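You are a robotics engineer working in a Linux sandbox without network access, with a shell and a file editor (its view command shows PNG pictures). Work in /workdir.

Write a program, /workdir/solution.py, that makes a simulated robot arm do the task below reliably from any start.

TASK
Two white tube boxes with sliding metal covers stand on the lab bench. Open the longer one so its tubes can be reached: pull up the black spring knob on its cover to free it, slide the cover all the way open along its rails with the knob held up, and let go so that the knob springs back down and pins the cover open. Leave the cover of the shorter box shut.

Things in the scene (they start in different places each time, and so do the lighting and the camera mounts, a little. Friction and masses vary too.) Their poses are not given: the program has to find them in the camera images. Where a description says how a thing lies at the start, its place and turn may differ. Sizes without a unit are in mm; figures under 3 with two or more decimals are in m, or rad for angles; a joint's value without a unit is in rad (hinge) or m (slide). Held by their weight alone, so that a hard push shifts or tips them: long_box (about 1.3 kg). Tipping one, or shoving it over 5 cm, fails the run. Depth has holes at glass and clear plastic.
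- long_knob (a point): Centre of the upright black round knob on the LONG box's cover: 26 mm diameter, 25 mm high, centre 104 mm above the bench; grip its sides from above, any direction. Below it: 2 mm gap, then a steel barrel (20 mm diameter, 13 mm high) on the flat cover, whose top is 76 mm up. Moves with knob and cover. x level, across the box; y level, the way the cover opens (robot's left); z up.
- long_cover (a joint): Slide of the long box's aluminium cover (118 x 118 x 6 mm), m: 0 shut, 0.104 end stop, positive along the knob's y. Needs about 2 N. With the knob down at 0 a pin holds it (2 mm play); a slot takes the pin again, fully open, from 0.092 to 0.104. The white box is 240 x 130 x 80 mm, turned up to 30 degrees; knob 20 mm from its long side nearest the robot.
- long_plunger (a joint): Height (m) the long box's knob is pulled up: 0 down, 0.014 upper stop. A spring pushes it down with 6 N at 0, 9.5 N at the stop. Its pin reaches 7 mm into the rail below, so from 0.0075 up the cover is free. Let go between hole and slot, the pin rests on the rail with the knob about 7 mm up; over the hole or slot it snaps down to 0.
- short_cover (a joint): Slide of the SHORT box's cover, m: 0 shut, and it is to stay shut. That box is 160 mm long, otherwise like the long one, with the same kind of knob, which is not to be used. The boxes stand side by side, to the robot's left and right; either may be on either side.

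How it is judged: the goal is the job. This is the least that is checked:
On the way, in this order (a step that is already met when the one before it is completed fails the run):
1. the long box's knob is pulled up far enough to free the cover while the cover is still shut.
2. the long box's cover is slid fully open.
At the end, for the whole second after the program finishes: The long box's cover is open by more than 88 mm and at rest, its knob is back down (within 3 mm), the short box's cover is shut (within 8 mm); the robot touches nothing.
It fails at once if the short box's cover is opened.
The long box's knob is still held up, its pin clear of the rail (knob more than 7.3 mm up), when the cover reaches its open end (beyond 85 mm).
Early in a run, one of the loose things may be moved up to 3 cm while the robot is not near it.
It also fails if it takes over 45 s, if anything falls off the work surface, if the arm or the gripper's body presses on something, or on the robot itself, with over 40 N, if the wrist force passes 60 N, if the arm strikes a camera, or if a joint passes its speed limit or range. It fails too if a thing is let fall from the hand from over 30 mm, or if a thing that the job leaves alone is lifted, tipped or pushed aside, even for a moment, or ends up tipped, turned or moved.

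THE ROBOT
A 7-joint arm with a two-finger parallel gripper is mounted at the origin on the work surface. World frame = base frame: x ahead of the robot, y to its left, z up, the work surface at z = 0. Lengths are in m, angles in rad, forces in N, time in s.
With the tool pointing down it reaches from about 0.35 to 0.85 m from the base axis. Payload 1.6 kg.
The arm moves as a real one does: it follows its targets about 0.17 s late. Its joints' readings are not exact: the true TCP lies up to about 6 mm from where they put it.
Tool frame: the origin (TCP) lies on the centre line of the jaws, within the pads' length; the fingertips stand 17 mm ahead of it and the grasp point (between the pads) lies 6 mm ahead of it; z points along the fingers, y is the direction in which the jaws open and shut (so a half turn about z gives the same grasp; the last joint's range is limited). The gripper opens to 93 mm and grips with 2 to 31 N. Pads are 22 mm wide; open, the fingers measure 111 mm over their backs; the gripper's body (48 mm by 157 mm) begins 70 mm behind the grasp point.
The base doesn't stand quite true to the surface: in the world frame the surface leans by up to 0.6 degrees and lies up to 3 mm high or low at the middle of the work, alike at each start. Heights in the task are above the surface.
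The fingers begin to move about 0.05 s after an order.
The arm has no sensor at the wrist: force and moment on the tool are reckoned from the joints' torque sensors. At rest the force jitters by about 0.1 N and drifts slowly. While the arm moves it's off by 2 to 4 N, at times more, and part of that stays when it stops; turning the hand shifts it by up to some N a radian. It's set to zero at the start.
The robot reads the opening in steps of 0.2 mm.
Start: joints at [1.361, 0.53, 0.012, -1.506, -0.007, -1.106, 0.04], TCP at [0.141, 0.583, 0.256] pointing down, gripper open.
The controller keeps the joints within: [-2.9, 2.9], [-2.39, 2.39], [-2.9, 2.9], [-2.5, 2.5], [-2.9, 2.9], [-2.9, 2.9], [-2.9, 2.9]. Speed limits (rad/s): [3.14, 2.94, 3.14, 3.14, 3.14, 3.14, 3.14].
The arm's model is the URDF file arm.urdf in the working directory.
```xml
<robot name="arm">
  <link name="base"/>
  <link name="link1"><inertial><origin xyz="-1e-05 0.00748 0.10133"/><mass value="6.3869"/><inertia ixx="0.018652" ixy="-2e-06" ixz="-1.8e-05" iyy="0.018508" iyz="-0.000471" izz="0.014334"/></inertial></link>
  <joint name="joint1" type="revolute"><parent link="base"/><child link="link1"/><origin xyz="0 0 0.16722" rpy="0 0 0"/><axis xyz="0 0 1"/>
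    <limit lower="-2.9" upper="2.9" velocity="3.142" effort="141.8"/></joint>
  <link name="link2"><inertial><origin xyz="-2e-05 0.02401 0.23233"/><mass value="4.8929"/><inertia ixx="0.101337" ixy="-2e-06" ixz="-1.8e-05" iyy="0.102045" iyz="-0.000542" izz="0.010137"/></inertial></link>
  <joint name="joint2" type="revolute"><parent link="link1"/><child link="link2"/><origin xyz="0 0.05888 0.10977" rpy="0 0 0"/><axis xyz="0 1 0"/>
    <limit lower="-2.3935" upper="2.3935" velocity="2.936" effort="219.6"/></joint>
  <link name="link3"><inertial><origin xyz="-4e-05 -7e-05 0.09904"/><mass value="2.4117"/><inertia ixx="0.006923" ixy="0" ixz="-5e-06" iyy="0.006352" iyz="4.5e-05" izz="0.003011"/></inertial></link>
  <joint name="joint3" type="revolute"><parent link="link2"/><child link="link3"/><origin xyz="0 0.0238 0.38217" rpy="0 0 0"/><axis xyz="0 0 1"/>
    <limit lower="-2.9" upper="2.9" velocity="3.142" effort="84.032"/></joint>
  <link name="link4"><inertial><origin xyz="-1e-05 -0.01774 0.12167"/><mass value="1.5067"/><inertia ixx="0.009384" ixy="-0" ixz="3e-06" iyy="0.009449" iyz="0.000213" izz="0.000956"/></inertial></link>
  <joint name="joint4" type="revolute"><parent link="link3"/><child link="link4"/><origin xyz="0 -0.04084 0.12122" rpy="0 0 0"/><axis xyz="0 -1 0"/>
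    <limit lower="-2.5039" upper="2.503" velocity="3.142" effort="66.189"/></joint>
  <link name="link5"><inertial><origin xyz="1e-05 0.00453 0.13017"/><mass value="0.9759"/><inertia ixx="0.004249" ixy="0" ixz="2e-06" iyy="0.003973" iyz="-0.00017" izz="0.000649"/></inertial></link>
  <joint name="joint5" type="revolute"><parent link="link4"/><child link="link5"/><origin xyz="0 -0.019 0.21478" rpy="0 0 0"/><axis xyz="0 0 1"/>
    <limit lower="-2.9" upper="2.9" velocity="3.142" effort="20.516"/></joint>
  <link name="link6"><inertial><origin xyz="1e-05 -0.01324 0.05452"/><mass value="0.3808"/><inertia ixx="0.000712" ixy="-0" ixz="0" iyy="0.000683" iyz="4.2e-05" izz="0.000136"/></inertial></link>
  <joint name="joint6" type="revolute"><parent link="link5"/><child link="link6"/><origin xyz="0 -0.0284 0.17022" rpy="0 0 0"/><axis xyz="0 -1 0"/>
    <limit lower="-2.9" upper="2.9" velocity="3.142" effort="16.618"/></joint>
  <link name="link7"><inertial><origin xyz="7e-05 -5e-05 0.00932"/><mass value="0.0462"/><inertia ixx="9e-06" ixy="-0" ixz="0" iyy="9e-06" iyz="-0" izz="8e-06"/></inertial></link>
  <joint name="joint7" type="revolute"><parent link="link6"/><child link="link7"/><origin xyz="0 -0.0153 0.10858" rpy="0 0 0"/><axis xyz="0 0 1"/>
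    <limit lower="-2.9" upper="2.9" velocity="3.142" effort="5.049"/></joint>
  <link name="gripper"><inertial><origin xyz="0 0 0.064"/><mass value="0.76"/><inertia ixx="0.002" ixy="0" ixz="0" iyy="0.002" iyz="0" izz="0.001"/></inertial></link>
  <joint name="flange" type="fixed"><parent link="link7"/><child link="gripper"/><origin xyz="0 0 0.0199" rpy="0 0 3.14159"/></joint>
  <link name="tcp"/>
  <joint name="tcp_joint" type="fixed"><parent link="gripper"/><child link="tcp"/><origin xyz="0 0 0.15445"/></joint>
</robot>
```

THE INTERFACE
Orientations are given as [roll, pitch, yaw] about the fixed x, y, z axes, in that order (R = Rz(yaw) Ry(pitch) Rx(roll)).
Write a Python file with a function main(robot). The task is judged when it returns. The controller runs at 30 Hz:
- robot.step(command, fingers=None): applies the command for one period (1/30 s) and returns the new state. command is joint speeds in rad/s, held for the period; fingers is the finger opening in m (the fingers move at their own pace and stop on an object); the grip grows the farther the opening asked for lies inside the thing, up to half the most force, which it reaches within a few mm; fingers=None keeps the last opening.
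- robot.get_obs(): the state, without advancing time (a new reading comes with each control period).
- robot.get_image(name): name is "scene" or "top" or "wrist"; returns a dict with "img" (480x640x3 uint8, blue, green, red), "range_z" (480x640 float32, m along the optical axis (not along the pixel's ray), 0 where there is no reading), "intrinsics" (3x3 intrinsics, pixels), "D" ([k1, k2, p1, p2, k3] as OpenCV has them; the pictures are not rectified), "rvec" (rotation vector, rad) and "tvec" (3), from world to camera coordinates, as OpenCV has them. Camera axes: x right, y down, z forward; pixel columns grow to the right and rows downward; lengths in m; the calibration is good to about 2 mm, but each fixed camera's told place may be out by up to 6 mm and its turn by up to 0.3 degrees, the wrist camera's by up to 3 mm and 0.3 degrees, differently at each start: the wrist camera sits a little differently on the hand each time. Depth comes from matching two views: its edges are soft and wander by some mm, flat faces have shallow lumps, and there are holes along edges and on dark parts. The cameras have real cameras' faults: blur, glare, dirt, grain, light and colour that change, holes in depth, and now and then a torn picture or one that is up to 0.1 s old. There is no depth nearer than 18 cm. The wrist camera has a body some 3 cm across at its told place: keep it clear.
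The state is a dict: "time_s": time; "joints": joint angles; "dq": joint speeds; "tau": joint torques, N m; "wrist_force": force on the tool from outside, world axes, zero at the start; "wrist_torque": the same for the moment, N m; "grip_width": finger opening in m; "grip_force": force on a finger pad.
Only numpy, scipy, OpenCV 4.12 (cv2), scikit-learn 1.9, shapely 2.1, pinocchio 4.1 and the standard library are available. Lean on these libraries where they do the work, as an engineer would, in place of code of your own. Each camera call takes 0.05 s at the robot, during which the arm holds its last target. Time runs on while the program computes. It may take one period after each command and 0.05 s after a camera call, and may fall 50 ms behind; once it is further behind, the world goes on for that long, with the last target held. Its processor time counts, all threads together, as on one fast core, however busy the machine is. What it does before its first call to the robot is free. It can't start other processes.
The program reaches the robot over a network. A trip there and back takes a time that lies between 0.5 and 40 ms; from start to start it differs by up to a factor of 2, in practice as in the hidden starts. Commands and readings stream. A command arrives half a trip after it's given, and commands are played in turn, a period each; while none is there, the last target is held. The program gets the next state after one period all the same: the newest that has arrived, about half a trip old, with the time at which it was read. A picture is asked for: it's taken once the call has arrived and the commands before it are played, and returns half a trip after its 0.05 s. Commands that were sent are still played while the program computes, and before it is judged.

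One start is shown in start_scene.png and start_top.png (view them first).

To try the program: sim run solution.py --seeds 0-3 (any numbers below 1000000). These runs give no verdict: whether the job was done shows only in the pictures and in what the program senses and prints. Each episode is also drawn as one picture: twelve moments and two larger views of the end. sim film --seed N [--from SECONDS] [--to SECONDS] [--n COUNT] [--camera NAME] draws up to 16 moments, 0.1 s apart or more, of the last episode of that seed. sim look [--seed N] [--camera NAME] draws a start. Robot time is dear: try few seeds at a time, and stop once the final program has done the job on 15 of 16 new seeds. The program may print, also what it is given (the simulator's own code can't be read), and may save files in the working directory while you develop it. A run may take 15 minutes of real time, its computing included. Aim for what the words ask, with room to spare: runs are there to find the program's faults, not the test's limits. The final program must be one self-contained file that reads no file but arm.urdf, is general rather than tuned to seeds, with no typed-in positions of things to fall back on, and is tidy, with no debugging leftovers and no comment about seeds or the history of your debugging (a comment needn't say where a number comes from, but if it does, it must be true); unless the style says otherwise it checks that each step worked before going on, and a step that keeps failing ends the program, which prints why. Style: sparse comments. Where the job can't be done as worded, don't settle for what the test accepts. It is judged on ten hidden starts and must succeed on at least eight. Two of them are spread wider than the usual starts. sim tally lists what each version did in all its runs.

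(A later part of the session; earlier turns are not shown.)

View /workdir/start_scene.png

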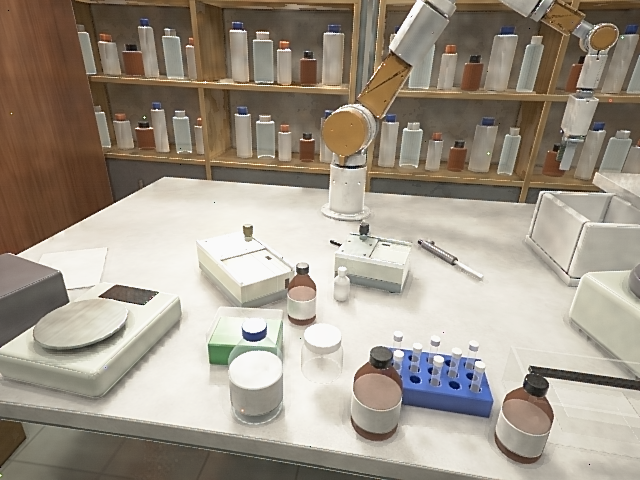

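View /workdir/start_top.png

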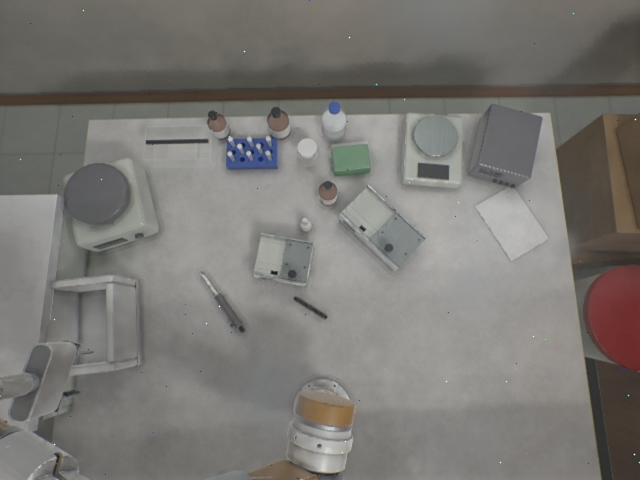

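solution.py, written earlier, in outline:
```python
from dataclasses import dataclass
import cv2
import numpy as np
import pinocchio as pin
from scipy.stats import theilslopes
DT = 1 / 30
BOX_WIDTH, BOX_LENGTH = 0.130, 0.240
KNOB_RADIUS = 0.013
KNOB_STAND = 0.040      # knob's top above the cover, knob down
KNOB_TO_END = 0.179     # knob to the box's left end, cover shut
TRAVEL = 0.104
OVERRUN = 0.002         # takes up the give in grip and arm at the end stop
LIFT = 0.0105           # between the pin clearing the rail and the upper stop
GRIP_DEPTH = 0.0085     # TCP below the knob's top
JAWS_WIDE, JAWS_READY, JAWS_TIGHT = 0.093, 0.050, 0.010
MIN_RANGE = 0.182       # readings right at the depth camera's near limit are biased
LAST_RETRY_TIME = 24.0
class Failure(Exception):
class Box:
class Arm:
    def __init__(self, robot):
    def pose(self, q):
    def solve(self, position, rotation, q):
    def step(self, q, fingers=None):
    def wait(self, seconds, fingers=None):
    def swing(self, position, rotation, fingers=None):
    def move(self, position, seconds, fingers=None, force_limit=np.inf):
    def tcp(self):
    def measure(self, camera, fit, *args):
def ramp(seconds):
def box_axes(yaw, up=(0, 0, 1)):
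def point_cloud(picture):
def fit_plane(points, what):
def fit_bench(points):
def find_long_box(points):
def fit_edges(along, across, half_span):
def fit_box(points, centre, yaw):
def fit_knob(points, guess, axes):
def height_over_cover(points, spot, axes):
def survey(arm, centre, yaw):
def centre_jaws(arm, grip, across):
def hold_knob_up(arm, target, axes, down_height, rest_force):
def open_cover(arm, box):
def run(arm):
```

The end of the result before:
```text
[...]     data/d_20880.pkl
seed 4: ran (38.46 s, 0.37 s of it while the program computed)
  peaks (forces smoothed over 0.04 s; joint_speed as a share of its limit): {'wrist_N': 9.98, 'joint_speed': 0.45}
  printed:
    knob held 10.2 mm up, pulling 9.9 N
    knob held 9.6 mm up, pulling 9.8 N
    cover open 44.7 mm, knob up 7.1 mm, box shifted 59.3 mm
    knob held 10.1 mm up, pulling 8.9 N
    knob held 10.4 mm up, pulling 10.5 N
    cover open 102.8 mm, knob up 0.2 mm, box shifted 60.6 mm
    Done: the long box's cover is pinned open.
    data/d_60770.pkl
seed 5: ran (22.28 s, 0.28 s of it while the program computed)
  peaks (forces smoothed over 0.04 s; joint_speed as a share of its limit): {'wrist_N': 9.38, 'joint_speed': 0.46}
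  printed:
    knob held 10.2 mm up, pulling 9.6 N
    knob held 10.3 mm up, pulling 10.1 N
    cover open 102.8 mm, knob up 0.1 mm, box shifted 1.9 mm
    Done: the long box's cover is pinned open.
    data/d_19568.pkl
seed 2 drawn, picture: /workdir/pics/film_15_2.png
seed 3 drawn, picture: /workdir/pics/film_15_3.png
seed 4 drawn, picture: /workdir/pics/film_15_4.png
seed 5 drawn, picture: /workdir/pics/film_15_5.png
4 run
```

```bash
cd /workdir; cat > v7.py <<'E'
from solution import *
import pickle,sys
np.set_printoptions(linewidth=200,suppress=True,precision=1)
log,pics=pickle.load(open(sys.argv[1],'rb'))
class R:
    def get_obs(s):return log[0]
a=Arm(R());c,y=find_long_box(point_cloud(pics[0][1]));b=fit_box(point_cloud(pics[1][1]),c,y);print(b,np.degrees(y))
t0,t1=float(sys.argv[2]),float(sys.argv[3])
for o in [o for o in log if t0<o['time_s']<t1][::5]:
    print('%.1f'%o['time_s'],(a.pose(o['joints'])[0]-b.knob)@b.axes*1e3,o['wrist_force']@b.axes,o['wrist_torque']@b.axes*10,'%.1f %.1f'%(o['grip_width']*1e3,o['grip_force']))
ims=[]
for n,p,o in pics[1:]:
    im=p['img'].copy();cv2.putText(im,'%.1f'%o['time_s'],(5,470),0,1,(0,0,255),2);ims.append(im)
    P=point_cloud(p);pl,h=fit_bench(P);t=a.pose(o['joints'])[0];l=(P-t)@b.axes
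    m=(abs(h-.078)<.005)&(l[:,0]>0)&(l[:,0]<.09)&(abs(l[:,1])<.045)&(np.hypot(l[:,0],l[:,1])>.02)
    if o['grip_force']>5:
        w=np.linalg.lstsq(np.c_[l[m,:2],np.ones(m.sum())],h[m],rcond=None)[0];print('%.1f'%o['time_s'],'tilt %.2f %.2f h %.1f'%(*np.degrees(w[:2]),w[2]*1e3))
ims+=[ims[0]*0]*(-len(ims)%3)
cv2.imwrite('a.png',np.vstack([np.hstack(ims[i:i+3]) for i in range(0,len(ims),3)]))
E
python v7.py data/d_60770.pkl 8 37
```

View /workdir/a.png

```text
Box(axes=array([[ 1. ,  0.2, -0. ],
       [-0.2,  1. , -0. ],
       [ 0. ,  0. ,  1. ]]), centre=array([0.6, 0.3, 0.1]), knob=array([0.6, 0.3, 0.1]), opening=np.float64(-0.001170564965975715), rise=np.float64(9.764226295019829e-05)) -12.000000000000002
8.0 [-1.3 -1.6 -7.1] [ 1.7 -0.   1.4] [-0.5 -3.1  0.8] 28.5 0.0
8.2 [-1.6 -1.7 -7.4] [1.6 0.2 1. ] [-0.1 -3.2  1. ] 28.7 0.0
8.3 [-1.6 -1.6 -7.6] [1.7 0.4 0.9] [ 0.5 -3.1  1.1] 28.7 0.0
8.5 [-1.3 -1.3 -7.3] [2.  1.  0.8] [ 0.8 -3.   1.2] 28.7 0.0
8.7 [-0.7 -1.3 -7.2] [ 2.7  1.1 -0.9] [ 1.8 -4.4  1. ] 25.4 15.5
8.8 [-0.7 -1.3 -7.2] [ 3.1  1.3 -0.7] [ 1.9 -4.7  1. ] 25.4 15.5
9.0 [-0.7 -1.3 -7.2] [ 2.9  1.7 -1.2] [ 2.8 -4.7  1. ] 25.4 15.5
9.2 [-0.7 -1.3 -7.2] [ 3.3  2.3 -1.4] [ 3.4 -4.9  1.1] 25.4 15.5
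9.3 [-0.7 -1.3 -7.2] [ 3.7  2.7 -2.8] [ 4.5 -5.9  1. ] 25.4 15.5
9.5 [-1.  -1.7 -6.7] [ 4.2  3.  -5.6] [ 5.  -7.2  1.1] 25.4 15.5
9.7 [-1.2 -1.8 -4. ] [ 4.7  2.9 -6.9] [ 4.9 -7.6  1.5] 25.4 15.5
9.8 [-1.2 -1.8 -0.8] [ 4.3  2.5 -8.1] [ 4.5 -6.8  1.5] 25.4 15.5
10.0 [-1.2 -1.8  1.5] [ 3.8  2.4 -8.8] [ 4.5 -5.5  1.3] 25.4 15.5
10.2 [-1.2 -1.8  2.6] [ 3.3  2.1 -9. ] [ 4.1 -4.8  1.3] 25.4 15.5
10.3 [-1.1 -1.8  2.8] [ 3.1  1.7 -9.2] [ 3.3 -4.4  1.1] 25.4 15.5
10.5 [-1.1 -1.8  2.9] [ 2.7  1.4 -9. ] [ 2.5 -4.2  1.1] 25.4 15.5
10.7 [-1.  -1.8  3. ] [ 2.4  1.1 -9. ] [ 2.4 -3.4  1.1] 25.4 15.5
10.9 [-0.9 -1.7  3.2] [ 2.1  0.8 -8.7] [ 1.6 -2.4  1. ] 25.4 15.5
11.1 [-0.6 -1.1  3.7] [ 1.4 -0.3 -8.3] [-0.8 -0.5  1.1] 25.4 15.5
11.2 [-0.8  2.2  3.4] [ 0.2 -1.5 -6.8] [-3.3  1.   0.5] 25.4 15.5
11.4 [-0.9  7.3  3.1] [-0.9 -2.5 -5.9] [-5.6  2.2 -0.7] 25.4 15.5
11.6 [-0.2 15.1  3.3] [ 0.4 -2.3 -7. ] [-4.8 -0.  -1.3] 25.4 15.5
11.7 [-0.4 23.6  3.3] [ 2.2 -2.3 -7.1] [-5.  -2.6 -0.7] 25.4 15.5
11.9 [-0.5 32.6  3.2] [ 2.  -2.6 -6.8] [-5.6 -2.3 -1.1] 25.4 15.5
12.1 [-0.6 41.4  3.1] [ 1.7 -2.4 -7.4] [-5.  -2.2 -1. ] 25.4 15.5
12.2 [-0.6 49.2  3.1] [ 1.7 -1.5 -7.8] [-3.2 -1.7 -0.8] 25.4 15.5
12.4 [-0.8 55.5  3.1] [ 1.5 -1.2 -6.4] [-3.6 -2.  -0.8] 25.4 15.5
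12.6 [-0.8 59.7  3.1] [ 1.5 -1.5 -7.3] [-3.6 -1.8 -0.8] 25.4 15.5
12.7 [-0.8 61.8  3.2] [ 1.4 -1.4 -6.7] [-3.9 -1.6 -0.9] 25.4 15.5
12.9 [-0.8 62.5  3.2] [ 1.3 -1.5 -7. ] [-4.1 -1.4 -1. ] 25.4 15.5
13.1 [-0.8 62.6  3.3] [ 1.  -2.  -6.9] [-4.5 -1.1 -1. ] 25.4 15.5
13.3 [-0.8 62.6  3.2] [ 1.1 -1.9 -6.7] [-4.6 -1.2 -1. ] 25.4 15.5
13.4 [-0.8 62.6  3.2] [ 1.3 -1.7 -6.6] [-4.2 -1.2 -1. ] 25.4 15.5
13.6 [-0.8 62.9  3.8] [ 2.1 -0.2 -8. ] [-1.5 -2.8 -0.9] 25.4 15.5
13.8 [-0.9 63.5  6.2] [ 2.2  0.2 -8.6] [-0.8 -2.9 -0.9] 25.4 15.5
13.9 [-1.  63.4  7.1] [ 3.   0.8 -8.8] [ 0.6 -4.  -0.8] 25.4 15.5
14.1 [-1.  63.4  7.1] [ 3.   1.1 -9.2] [ 0.9 -4.2 -0.8] 25.4 15.5
14.3 [-1.  63.2  7.1] [ 2.8  1.3 -9.2] [ 1.4 -3.9 -0.8] 25.4 15.5
14.5 [-0.9 63.1  7.2] [ 2.3  1.5 -9.2] [ 1.7 -3.5 -0.6] 25.4 15.5
14.7 [-0.7 64.4  7.8] [ 1.8  0.5 -8. ] [-0.3 -2.2 -0. ] 25.4 15.5
14.8 [-0.8 68.8  7.4] [ 1.8 -0.6 -7.7] [-2.4 -1.9 -0.6] 25.4 15.5
15.0 [-0.9 75.3  7.1] [ 1.8 -1.3 -8.3] [-3.3 -2.1 -1. ] 25.4 15.5
15.2 [-0.8 83.   7. ] [ 2.2 -2.4 -9.1] [-4.6 -2.6 -1.3] 25.4 15.5
15.3 [-0.8 90.8  7. ] [ 2.1 -1.9 -9.5] [-3.5 -2.4 -1.5] 25.4 15.5
15.5 [-0.8 97.5  7. ] [ 1.9 -1.5 -9. ] [-3.5 -2.2 -1.9] 25.4 15.5
15.7 [ -0.8 102.3   7. ] [ 2.4 -1.7 -8.9] [-3.4 -3.  -2. ] 25.4 15.5
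15.8 [ -0.8 104.7   7.1] [ 1.9 -1.6 -8.6] [-3.5 -2.7 -2.2] 25.4 15.5
16.0 [ -0.8 105.4   7.2] [ 2.  -1.4 -8.9] [-3.3 -2.8 -2.2] 25.4 15.5
16.2 [ -0.7 105.4   7.3] [ 2.1 -1.5 -8.8] [-3.4 -2.6 -2.1] 25.4 15.5
16.3 [ -0.8 105.5   7.2] [ 1.8 -1.7 -8.9] [-3.5 -2.4 -2.4] 25.4 15.5
16.5 [ -0.8 105.5   7.2] [ 1.9 -1.8 -8.6] [-3.5 -2.5 -2.3] 25.4 15.5
16.7 [ -1.  105.2   6.8] [ 2.1 -1.2 -9. ] [-2.2 -3.1 -2.1] 25.4 15.5
16.8 [ -1.  105.3   7.2] [0.9 0.6 0.2] [ 0.2 -1.1  0.6] 26.5 0.2
17.0 [ -0.3 106.    9.4] [ 0.1 -0.   0.4] [-0.3 -0.3  0.1] 48.6 0.0
17.2 [ -0.1 105.8   9.5] [-0.2 -0.   0.4] [-0.1 -0.1 -0. ] 49.9 0.0
17.3 [ -0.2 105.4   9.3] [0.3 0.2 0.6] [-0.  -0.2  0.1] 49.9 0.0
17.5 [ -0.3 105.1   9.1] [0.5 0.6 0.3] [ 0.4 -0.8  0.4] 49.9 0.0
17.7 [ -1.4 103.9  11.5] [ 0.9  1.2 -0.2] [ 1.4 -1.4  0.8] 49.9 0.0
17.8 [ -1.1 104.1  28.6] [ 1.4  1.5 -0.1] [ 2.2 -2.2  1.1] 49.9 0.0
18.0 [ -0.3 104.9  55.1] [ 1.   1.3 -0.3] [ 2.1 -1.   0.8] 49.9 0.0
18.2 [ -0.3 105.1  73. ] [ 2.   0.6 -0. ] [ 0.7 -3.   1.1] 49.9 0.0
18.3 [ -0.9 104.5  76.3] [ 2.1 -0.  -0.3] [ 0.  -3.2  1. ] 73.1 0.0
18.5 [ -1.2 104.2  76.5] [ 2.  -0.1 -0.5] [ 0.2 -3.   1.1] 92.4 0.0
18.7 [ -1.4 103.4  79. ] [ 0.9 -0.1 -0.7] [-0.1 -1.3  0.4] 93.1 0.0
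18.8 [ -2.9 100.5  82.4] [ 0.4  1.8 -0.6] [ 2.9 -0.3  0.6] 93.1 0.0
19.0 [-5.1 96.2 87.4] [0.9 1.2 0.1] [ 2.1 -1.3  0.7] 93.1 0.0
19.2 [-8.1 90.6 94. ] [ 1.   2.8 -0.2] [ 4.4 -1.7  0.8] 93.1 0.0
19.3 [-11.5  84.2 101.2] [ 0.8  2.4 -0.7] [ 4.5 -1.3  0.3] 93.1 0.0
19.5 [-15.   77.7 108.3] [0.7 3.5 0.5] [ 5.2 -0.7 -0.5] 93.1 0.0
19.7 [-18.3  71.8 114.7] [ 0.2  4.  -0.5] [ 6.3 -0.8 -1.2] 93.1 0.0
19.8 [-21.   67.  119.6] [-0.1  3.7  0.4] [ 5.6 -0.1 -1.5] 93.1 0.0
20.0 [-22.8  63.8 122.8] [ 0.5  4.9 -0.4] [ 7.8 -0.9 -2.2] 93.1 0.0
20.2 [-23.8  62.2 124.3] [ 0.7  4.6 -0.3] [ 7.3 -1.5 -1.9] 93.1 0.0
20.3 [-24.3  61.5 124.3] [ 1.1  4.4 -0.5] [ 6.8 -1.9 -1.7] 93.1 0.0
20.5 [-24.4  61.4 124.2] [ 1.   4.8 -0.4] [ 7.4 -2.  -1.8] 93.1 0.0
20.7 [-24.4  61.3 124.3] [ 1.2  4.6 -0.3] [ 7.2 -2.  -1.9] 93.1 0.0
21.0 [-24.5  61.3 124.4] [ 1.   4.7 -0.1] [ 7.3 -1.8 -1.9] 93.1 0.0
21.1 [-24.5  61.3 124.3] [0.1 4.5 0.1] [ 6.9 -0.3 -2.1] 93.1 0.0
21.3 [-23.8  62.  122.6] [-0.1  3.4  0.9] [ 5.2  0.  -1.6] 93.1 0.0
21.5 [-21.6  64.2 119.1] [0.2 4.  0.6] [ 6.  -0.2 -1.7] 93.1 0.0
21.6 [-18.7  67.8 113.8] [0.  4.2 1.2] [ 5.6  0.4 -1.4] 93.1 0.0
21.8 [-15.4  72.7 106.8] [0.5 2.7 1.7] [ 3.2 -0.3 -0.4] 93.1 0.0
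22.0 [-11.8  78.   98.9] [0.2 2.5 0.4] [ 3.6 -0.4 -0.1] 93.1 0.0
22.1 [-8.4 83.3 90.9] [0.6 1.6 0.5] [ 2.1 -0.7  0.3] 93.1 0.0
22.3 [-5.4 87.9 83.7] [0.9 2.3 0.5] [ 3.3 -1.2  0.8] 93.1 0.0
22.5 [-3.2 91.5 78.1] [0.  1.5 0.4] [ 2.  -0.3  0.4] 93.1 0.0
22.6 [-1.7 93.7 74.5] [0.5 0.7 0. ] [ 1.  -0.9  0.5] 93.1 0.0
22.8 [-1.1 95.  72.9] [ 0.9  1.1 -0.1] [ 1.6 -1.   0.7] 93.1 0.0
23.0 [-1.1 96.  72.9] [ 1.7  0.7 -0.3] [ 1.  -2.3  0.9] 93.1 0.0
23.1 [-1.2 96.4 72.9] [1.5 0.8 0.1] [ 1.  -2.1  1. ] 93.1 0.0
23.3 [-1.1 96.5 72.8] [1.2 0.5 0.3] [ 0.5 -1.9  0.8] 93.1 0.0
23.5 [-0.9 97.1 72.1] [1.6 0.6 0.5] [ 0.5 -2.4  0.9] 60.9 0.0
23.7 [ -0.9 100.2  62.5] [ 0.1 -0.1  0.4] [-0.1 -0.2  0.1] 50.4 0.0
23.8 [ -2.9 102.5  45.9] [0.3 0.5 0.3] [ 0.  -0.8  0.3] 49.9 0.0
24.0 [ -2.8 103.6  42.1] [-0.2  1.   1.1] [ 0.9 -0.   0.2] 49.9 0.0
24.2 [ -2.4 104.1  41. ] [-0.2  0.4  1.6] [-0.  -0.2  0.1] 49.9 0.0
24.3 [ -2.4 104.1  33.4] [-0.2  1.   0.6] [1.6 0.3 0.3] 49.9 0.0
24.5 [ -2.7 103.8  21.2] [ 0.4  1.6 -0.2] [ 2.1 -0.5  0.6] 49.9 0.0
24.7 [ -2.8 103.7   9.7] [1.1 1.9 0.7] [ 2.4 -2.   1.1] 49.9 0.0
24.8 [ -2.8 103.7   2.2] [1.1 1.2 0. ] [ 1.5 -1.6  0.9] 49.9 0.0
25.0 [ -2.6 103.8  -0.3] [0.5 1.3 0.3] [ 1.6 -0.8  0.5] 44.7 0.0
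25.2 [ -2.5 103.9  -0.4] [0.8 1.2 0.2] [ 1.9 -1.1  0.8] 40.1 0.0
25.3 [ -2.5 103.9  -0.5] [0.4 1.1 0.1] [ 1.6 -0.9  0.7] 40.1 0.0
25.5 [ -2.6 103.8  -0.7] [0.7 1.2 0. ] [ 1.6 -1.1  0.7] 39.4 0.0
25.7 [ -2.6 103.8  -0.8] [0.7 1.2 0.1] [ 1.7 -1.1  0.7] 37.2 0.0
25.8 [ -2.6 103.8  -0.8] [0.6 1.2 0. ] [ 1.8 -1.2  0.7] 34.6 0.0
26.0 [ -2.6 103.8  -0.8] [0.4 1.4 0.4] [ 1.8 -1.1  0.7] 32.2 0.0
26.2 [ -2.6 103.8  -0.8] [0.7 1.1 0.3] [ 1.8 -1.2  0.7] 29.8 0.0
26.3 [ -2.3 103.8  -0.8] [ 0.5  1.3 -0.2] [ 1.9 -0.6  0.7] 28.0 0.0
26.5 [ -2.4 103.7  -0.9] [ 0.3  1.4 -0.3] [ 2.  -0.4  0.6] 29.1 0.0
26.7 [ -2.6 103.5  -1.3] [ 0.3  1.4 -0.2] [ 2.1 -0.1  0.5] 29.3 0.0
26.8 [ -2.2 104.   -1.1] [-0.1  1.5 -0.1] [ 2.5 -0.   0.5] 29.3 0.0
27.0 [ -1.8 103.9  -0.9] [-0.3  1.7 -0.4] [2.6 0.4 0.4] 29.3 0.0
27.2 [ -1.4 103.8  -0.9] [ 0.4  2.4 -0.5] [ 3.6 -0.7  0.6] 25.4 15.5
27.3 [ -1.4 103.8  -0.9] [ 0.8  2.4 -0.9] [ 4.  -1.1  0.6] 25.4 15.5
27.5 [ -1.4 103.8  -0.9] [ 0.8  2.9 -1.4] [ 4.4 -1.5  0.6] 25.4 15.5
27.7 [ -1.4 103.8  -0.8] [ 1.   3.  -1.5] [ 4.6 -1.8  0.7] 25.4 15.5
27.8 [ -1.4 103.8  -0.8] [ 1.4  3.  -2. ] [ 4.9 -2.7  0.7] 25.4 15.5
28.0 [ -1.4 103.8  -0.8] [ 2.6  3.7 -4.3] [ 5.9 -4.1  0.6] 25.4 15.5
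28.2 [ -1.9 103.3  -0.6] [ 1.8  2.8 -8.4] [ 5.  -3.5  0.7] 25.4 15.5
28.3 [ -2.  103.3   0.7] [ 2.7  2.7 -8.9] [ 4.8 -4.5  0.8] 25.4 15.5
28.5 [ -1.9 103.3   1.8] [ 2.3  1.6 -9.1] [ 2.9 -3.5  0.7] 25.4 15.5
28.7 [ -1.9 103.3   2.1] [ 1.7  1.  -9. ] [ 1.6 -2.5  0.7] 25.4 15.5
28.8 [ -1.9 103.3   2.2] [ 1.5  0.  -9.1] [ 0.2 -2.2  0.6] 25.4 15.5
29.1 [ -1.8 103.4   2.4] [ 1.2 -0.  -9.1] [ 0.4 -1.2  0.6] 25.4 15.5
29.2 [ -1.7 103.5   2.5] [ 0.6 -0.2 -9.1] [-0.4  0.   0.5] 25.4 15.5
29.4 [ -1.3 104.1   3.1] [-0.2 -0.7 -9.3] [-1.1  2.3  0.1] 25.4 15.5
29.6 [ -1.3 107.3   3.1] [-0.9 -1.8 -9.2] [-2.5  3.6 -0.8] 25.4 15.5
29.7 [ -1.3 112.9   2.7] [ -0.7  -1.9 -10. ] [-2.6  3.3 -1. ] 25.4 15.5
29.9 [ -1.1 119.8   2.5] [ 0.2 -2.7 -9.4] [-3.7  1.3 -0.8] 25.4 15.5
30.1 [ -1.  127.1   2.4] [ 0.5 -1.9 -9.9] [-2.8  0.9 -0.7] 25.4 15.5
30.2 [ -0.8 133.4   2.4] [ 0.6 -0.6 -9.6] [-1.   0.5 -0.3] 25.4 15.5
30.4 [ -0.7 137.9   2.5] [  1.1  -0.  -10.6] [ 0.5 -0.2  0.2] 25.4 15.5
30.6 [ -0.6 140.    2.6] [  1.    0.4 -10.7] [1.3 0.2 0.1] 25.4 15.5
30.7 [ -0.6 140.4   2.7] [  1.1   0.8 -10.7] [1.6 0.3 0.2] 25.4 15.5
30.9 [ -0.6 140.5   2.7] [  0.7   0.7 -10.8] [1.6 0.5 0.2] 25.4 15.5
31.1 [ -0.6 140.6   2.7] [  0.6   0.7 -10.6] [1.7 0.9 0.1] 25.4 15.5
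31.3 [ -0.6 140.8   2.7] [  0.6   0.5 -10.9] [1.5 0.8 0.1] 25.4 15.5
31.4 [ -0.5 142.8   2.7] [  0.5   0.  -10.5] [ 0.4  0.8 -0.1] 25.4 15.5
31.6 [ -0.3 147.2   2.7] [ 0.3 -1.  -9.8] [-1.4  0.9 -0.5] 25.4 15.5
31.8 [ -0.2 153.2   2.6] [ 0.5 -1.5 -9.7] [-1.9  0.6 -0.5] 25.4 15.5
31.9 [ -0.1 159.    2.5] [ 1.  -1.8 -8.9] [-3.3 -0.6 -0.6] 25.4 15.5
32.1 [  0.1 163.    2.4] [-0.1 -2.6 -9.5] [-3.9  0.8 -1.3] 25.4 15.5
32.3 [  0.1 164.4   2.5] [ 0.  -2.9 -9.9] [-4.3  1.  -1.6] 25.4 15.5
32.4 [  0.2 164.7   2.7] [ -0.2  -2.6 -10.1] [-3.8  1.5 -1.5] 25.4 15.5
32.6 [  0.2 164.8   2.8] [ -0.3  -2.7 -10.3] [-3.7  1.6 -1.6] 25.4 15.5
32.8 [  0.1 164.9   2.8] [ -0.3  -2.6 -10.2] [-3.7  1.7 -1.6] 25.4 15.5
32.9 [  0.  164.8   2.4] [-0.5 -1.6 -9.6] [-1.9  2.  -1.7] 25.4 15.5
33.1 [  0.  164.8   2.6] [ -0.1  -0.8 -10.2] [-0.6  1.3 -1.8] 25.4 15.5
33.3 [  0.4 165.3   4.4] [-0.6 -0.4 -1.2] [ 0.   1.2 -0.3] 44.9 0.0
33.4 [  0.5 165.4   5.1] [-0.5 -0.  -1.2] [ 0.6  1.1 -0.2] 49.9 0.0
33.6 [  0.6 165.2   5. ] [-0.4  0.  -1.4] [ 0.6  0.9 -0.1] 49.9 0.0
33.8 [  0.5 164.7   4.7] [-0.1 -0.1 -1.1] [ 0.3  0.5 -0.1] 49.9 0.0
33.9 [ -0.  163.9   5.1] [ 0.3  0.1 -1.2] [ 0.8 -0.1  0.1] 49.9 0.0
34.1 [ -0.5 163.1  15.2] [ 0.8  0.6 -1.8] [ 1.4 -0.8  0.5] 49.9 0.0
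34.3 [  0.2 164.1  40.1] [ 0.7  1.3 -0.4] [ 2.1 -0.5  0.6] 49.9 0.0
34.4 [  0.6 164.5  63.2] [ 0.   1.3 -0.7] [2.6 0.7 0.3] 49.9 0.0
34.6 [  0.3 164.2  71.6] [ 0.5  0.8 -0.5] [ 1.6 -0.6  0.5] 56.5 0.0
34.8 [ -0.2 163.6  71.8] [ 0.5  0.9 -1.1] [ 1.5 -0.6  0.5] 90.4 0.0
34.9 [ -0.3 163.4  73.5] [ 0.5  0.8 -0.9] [ 1.8 -0.7  0.6] 92.9 0.0
35.1 [ -1.7 161.5  76.7] [ 0.7  1.3 -0.5] [ 2.3 -0.9  0.7] 93.1 0.0
35.3 [ -3.8 157.9  81.4] [ 0.9  0.3 -0.5] [ 0.8 -1.4  0.6] 93.1 0.0
35.4 [ -6.7 153.   88. ] [ 0.3  1.7 -1.3] [ 3.5 -0.4  0.3] 93.1 0.0
35.6 [-10.3 147.1  95.6] [ 0.4  1.8 -0.9] [ 3.2 -0.6  0.2] 93.1 0.0
35.8 [-14.1 140.8 103.6] [-0.   3.7  0.6] [ 4.9  0.3 -0.8] 93.1 0.0
35.9 [-17.9 134.8 110.9] [-0.1  3.4 -0. ] [ 5.3  0.2 -1.2] 93.1 0.0
36.1 [-21.1 129.7 117. ] [ 1.   5.  -0.4] [ 7.7 -2.  -1.5] 93.1 0.0
36.3 [-23.5 125.9 121.2] [ 1.4  4.1 -0.4] [ 6.5 -2.3 -1.4] 93.1 0.0
36.4 [-24.9 123.8 123.6] [ 1.8  4.  -0.5] [ 6.1 -3.2 -1.1] 93.1 0.0
36.6 [-25.5 122.8 124.2] [ 1.8  3.8 -0.5] [ 6.1 -3.  -1.3] 93.1 0.0
36.8 [-25.6 122.4 123.9] [ 1.8  4.1 -0.7] [ 6.4 -2.9 -1.4] 93.1 0.0
36.9 [-25.7 122.3 124. ] [ 1.7  4.2 -0.5] [ 6.4 -3.  -1.4] 93.1 0.0
10.6 tilt -0.10 -0.09 h 76.9
13.2 tilt -0.08 -1.58 h 81.1
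14.2 tilt -0.08 -1.59 h 81.9
29.0 tilt -0.07 -0.04 h 76.9
31.0 tilt -0.23 -0.05 h 77.2
```

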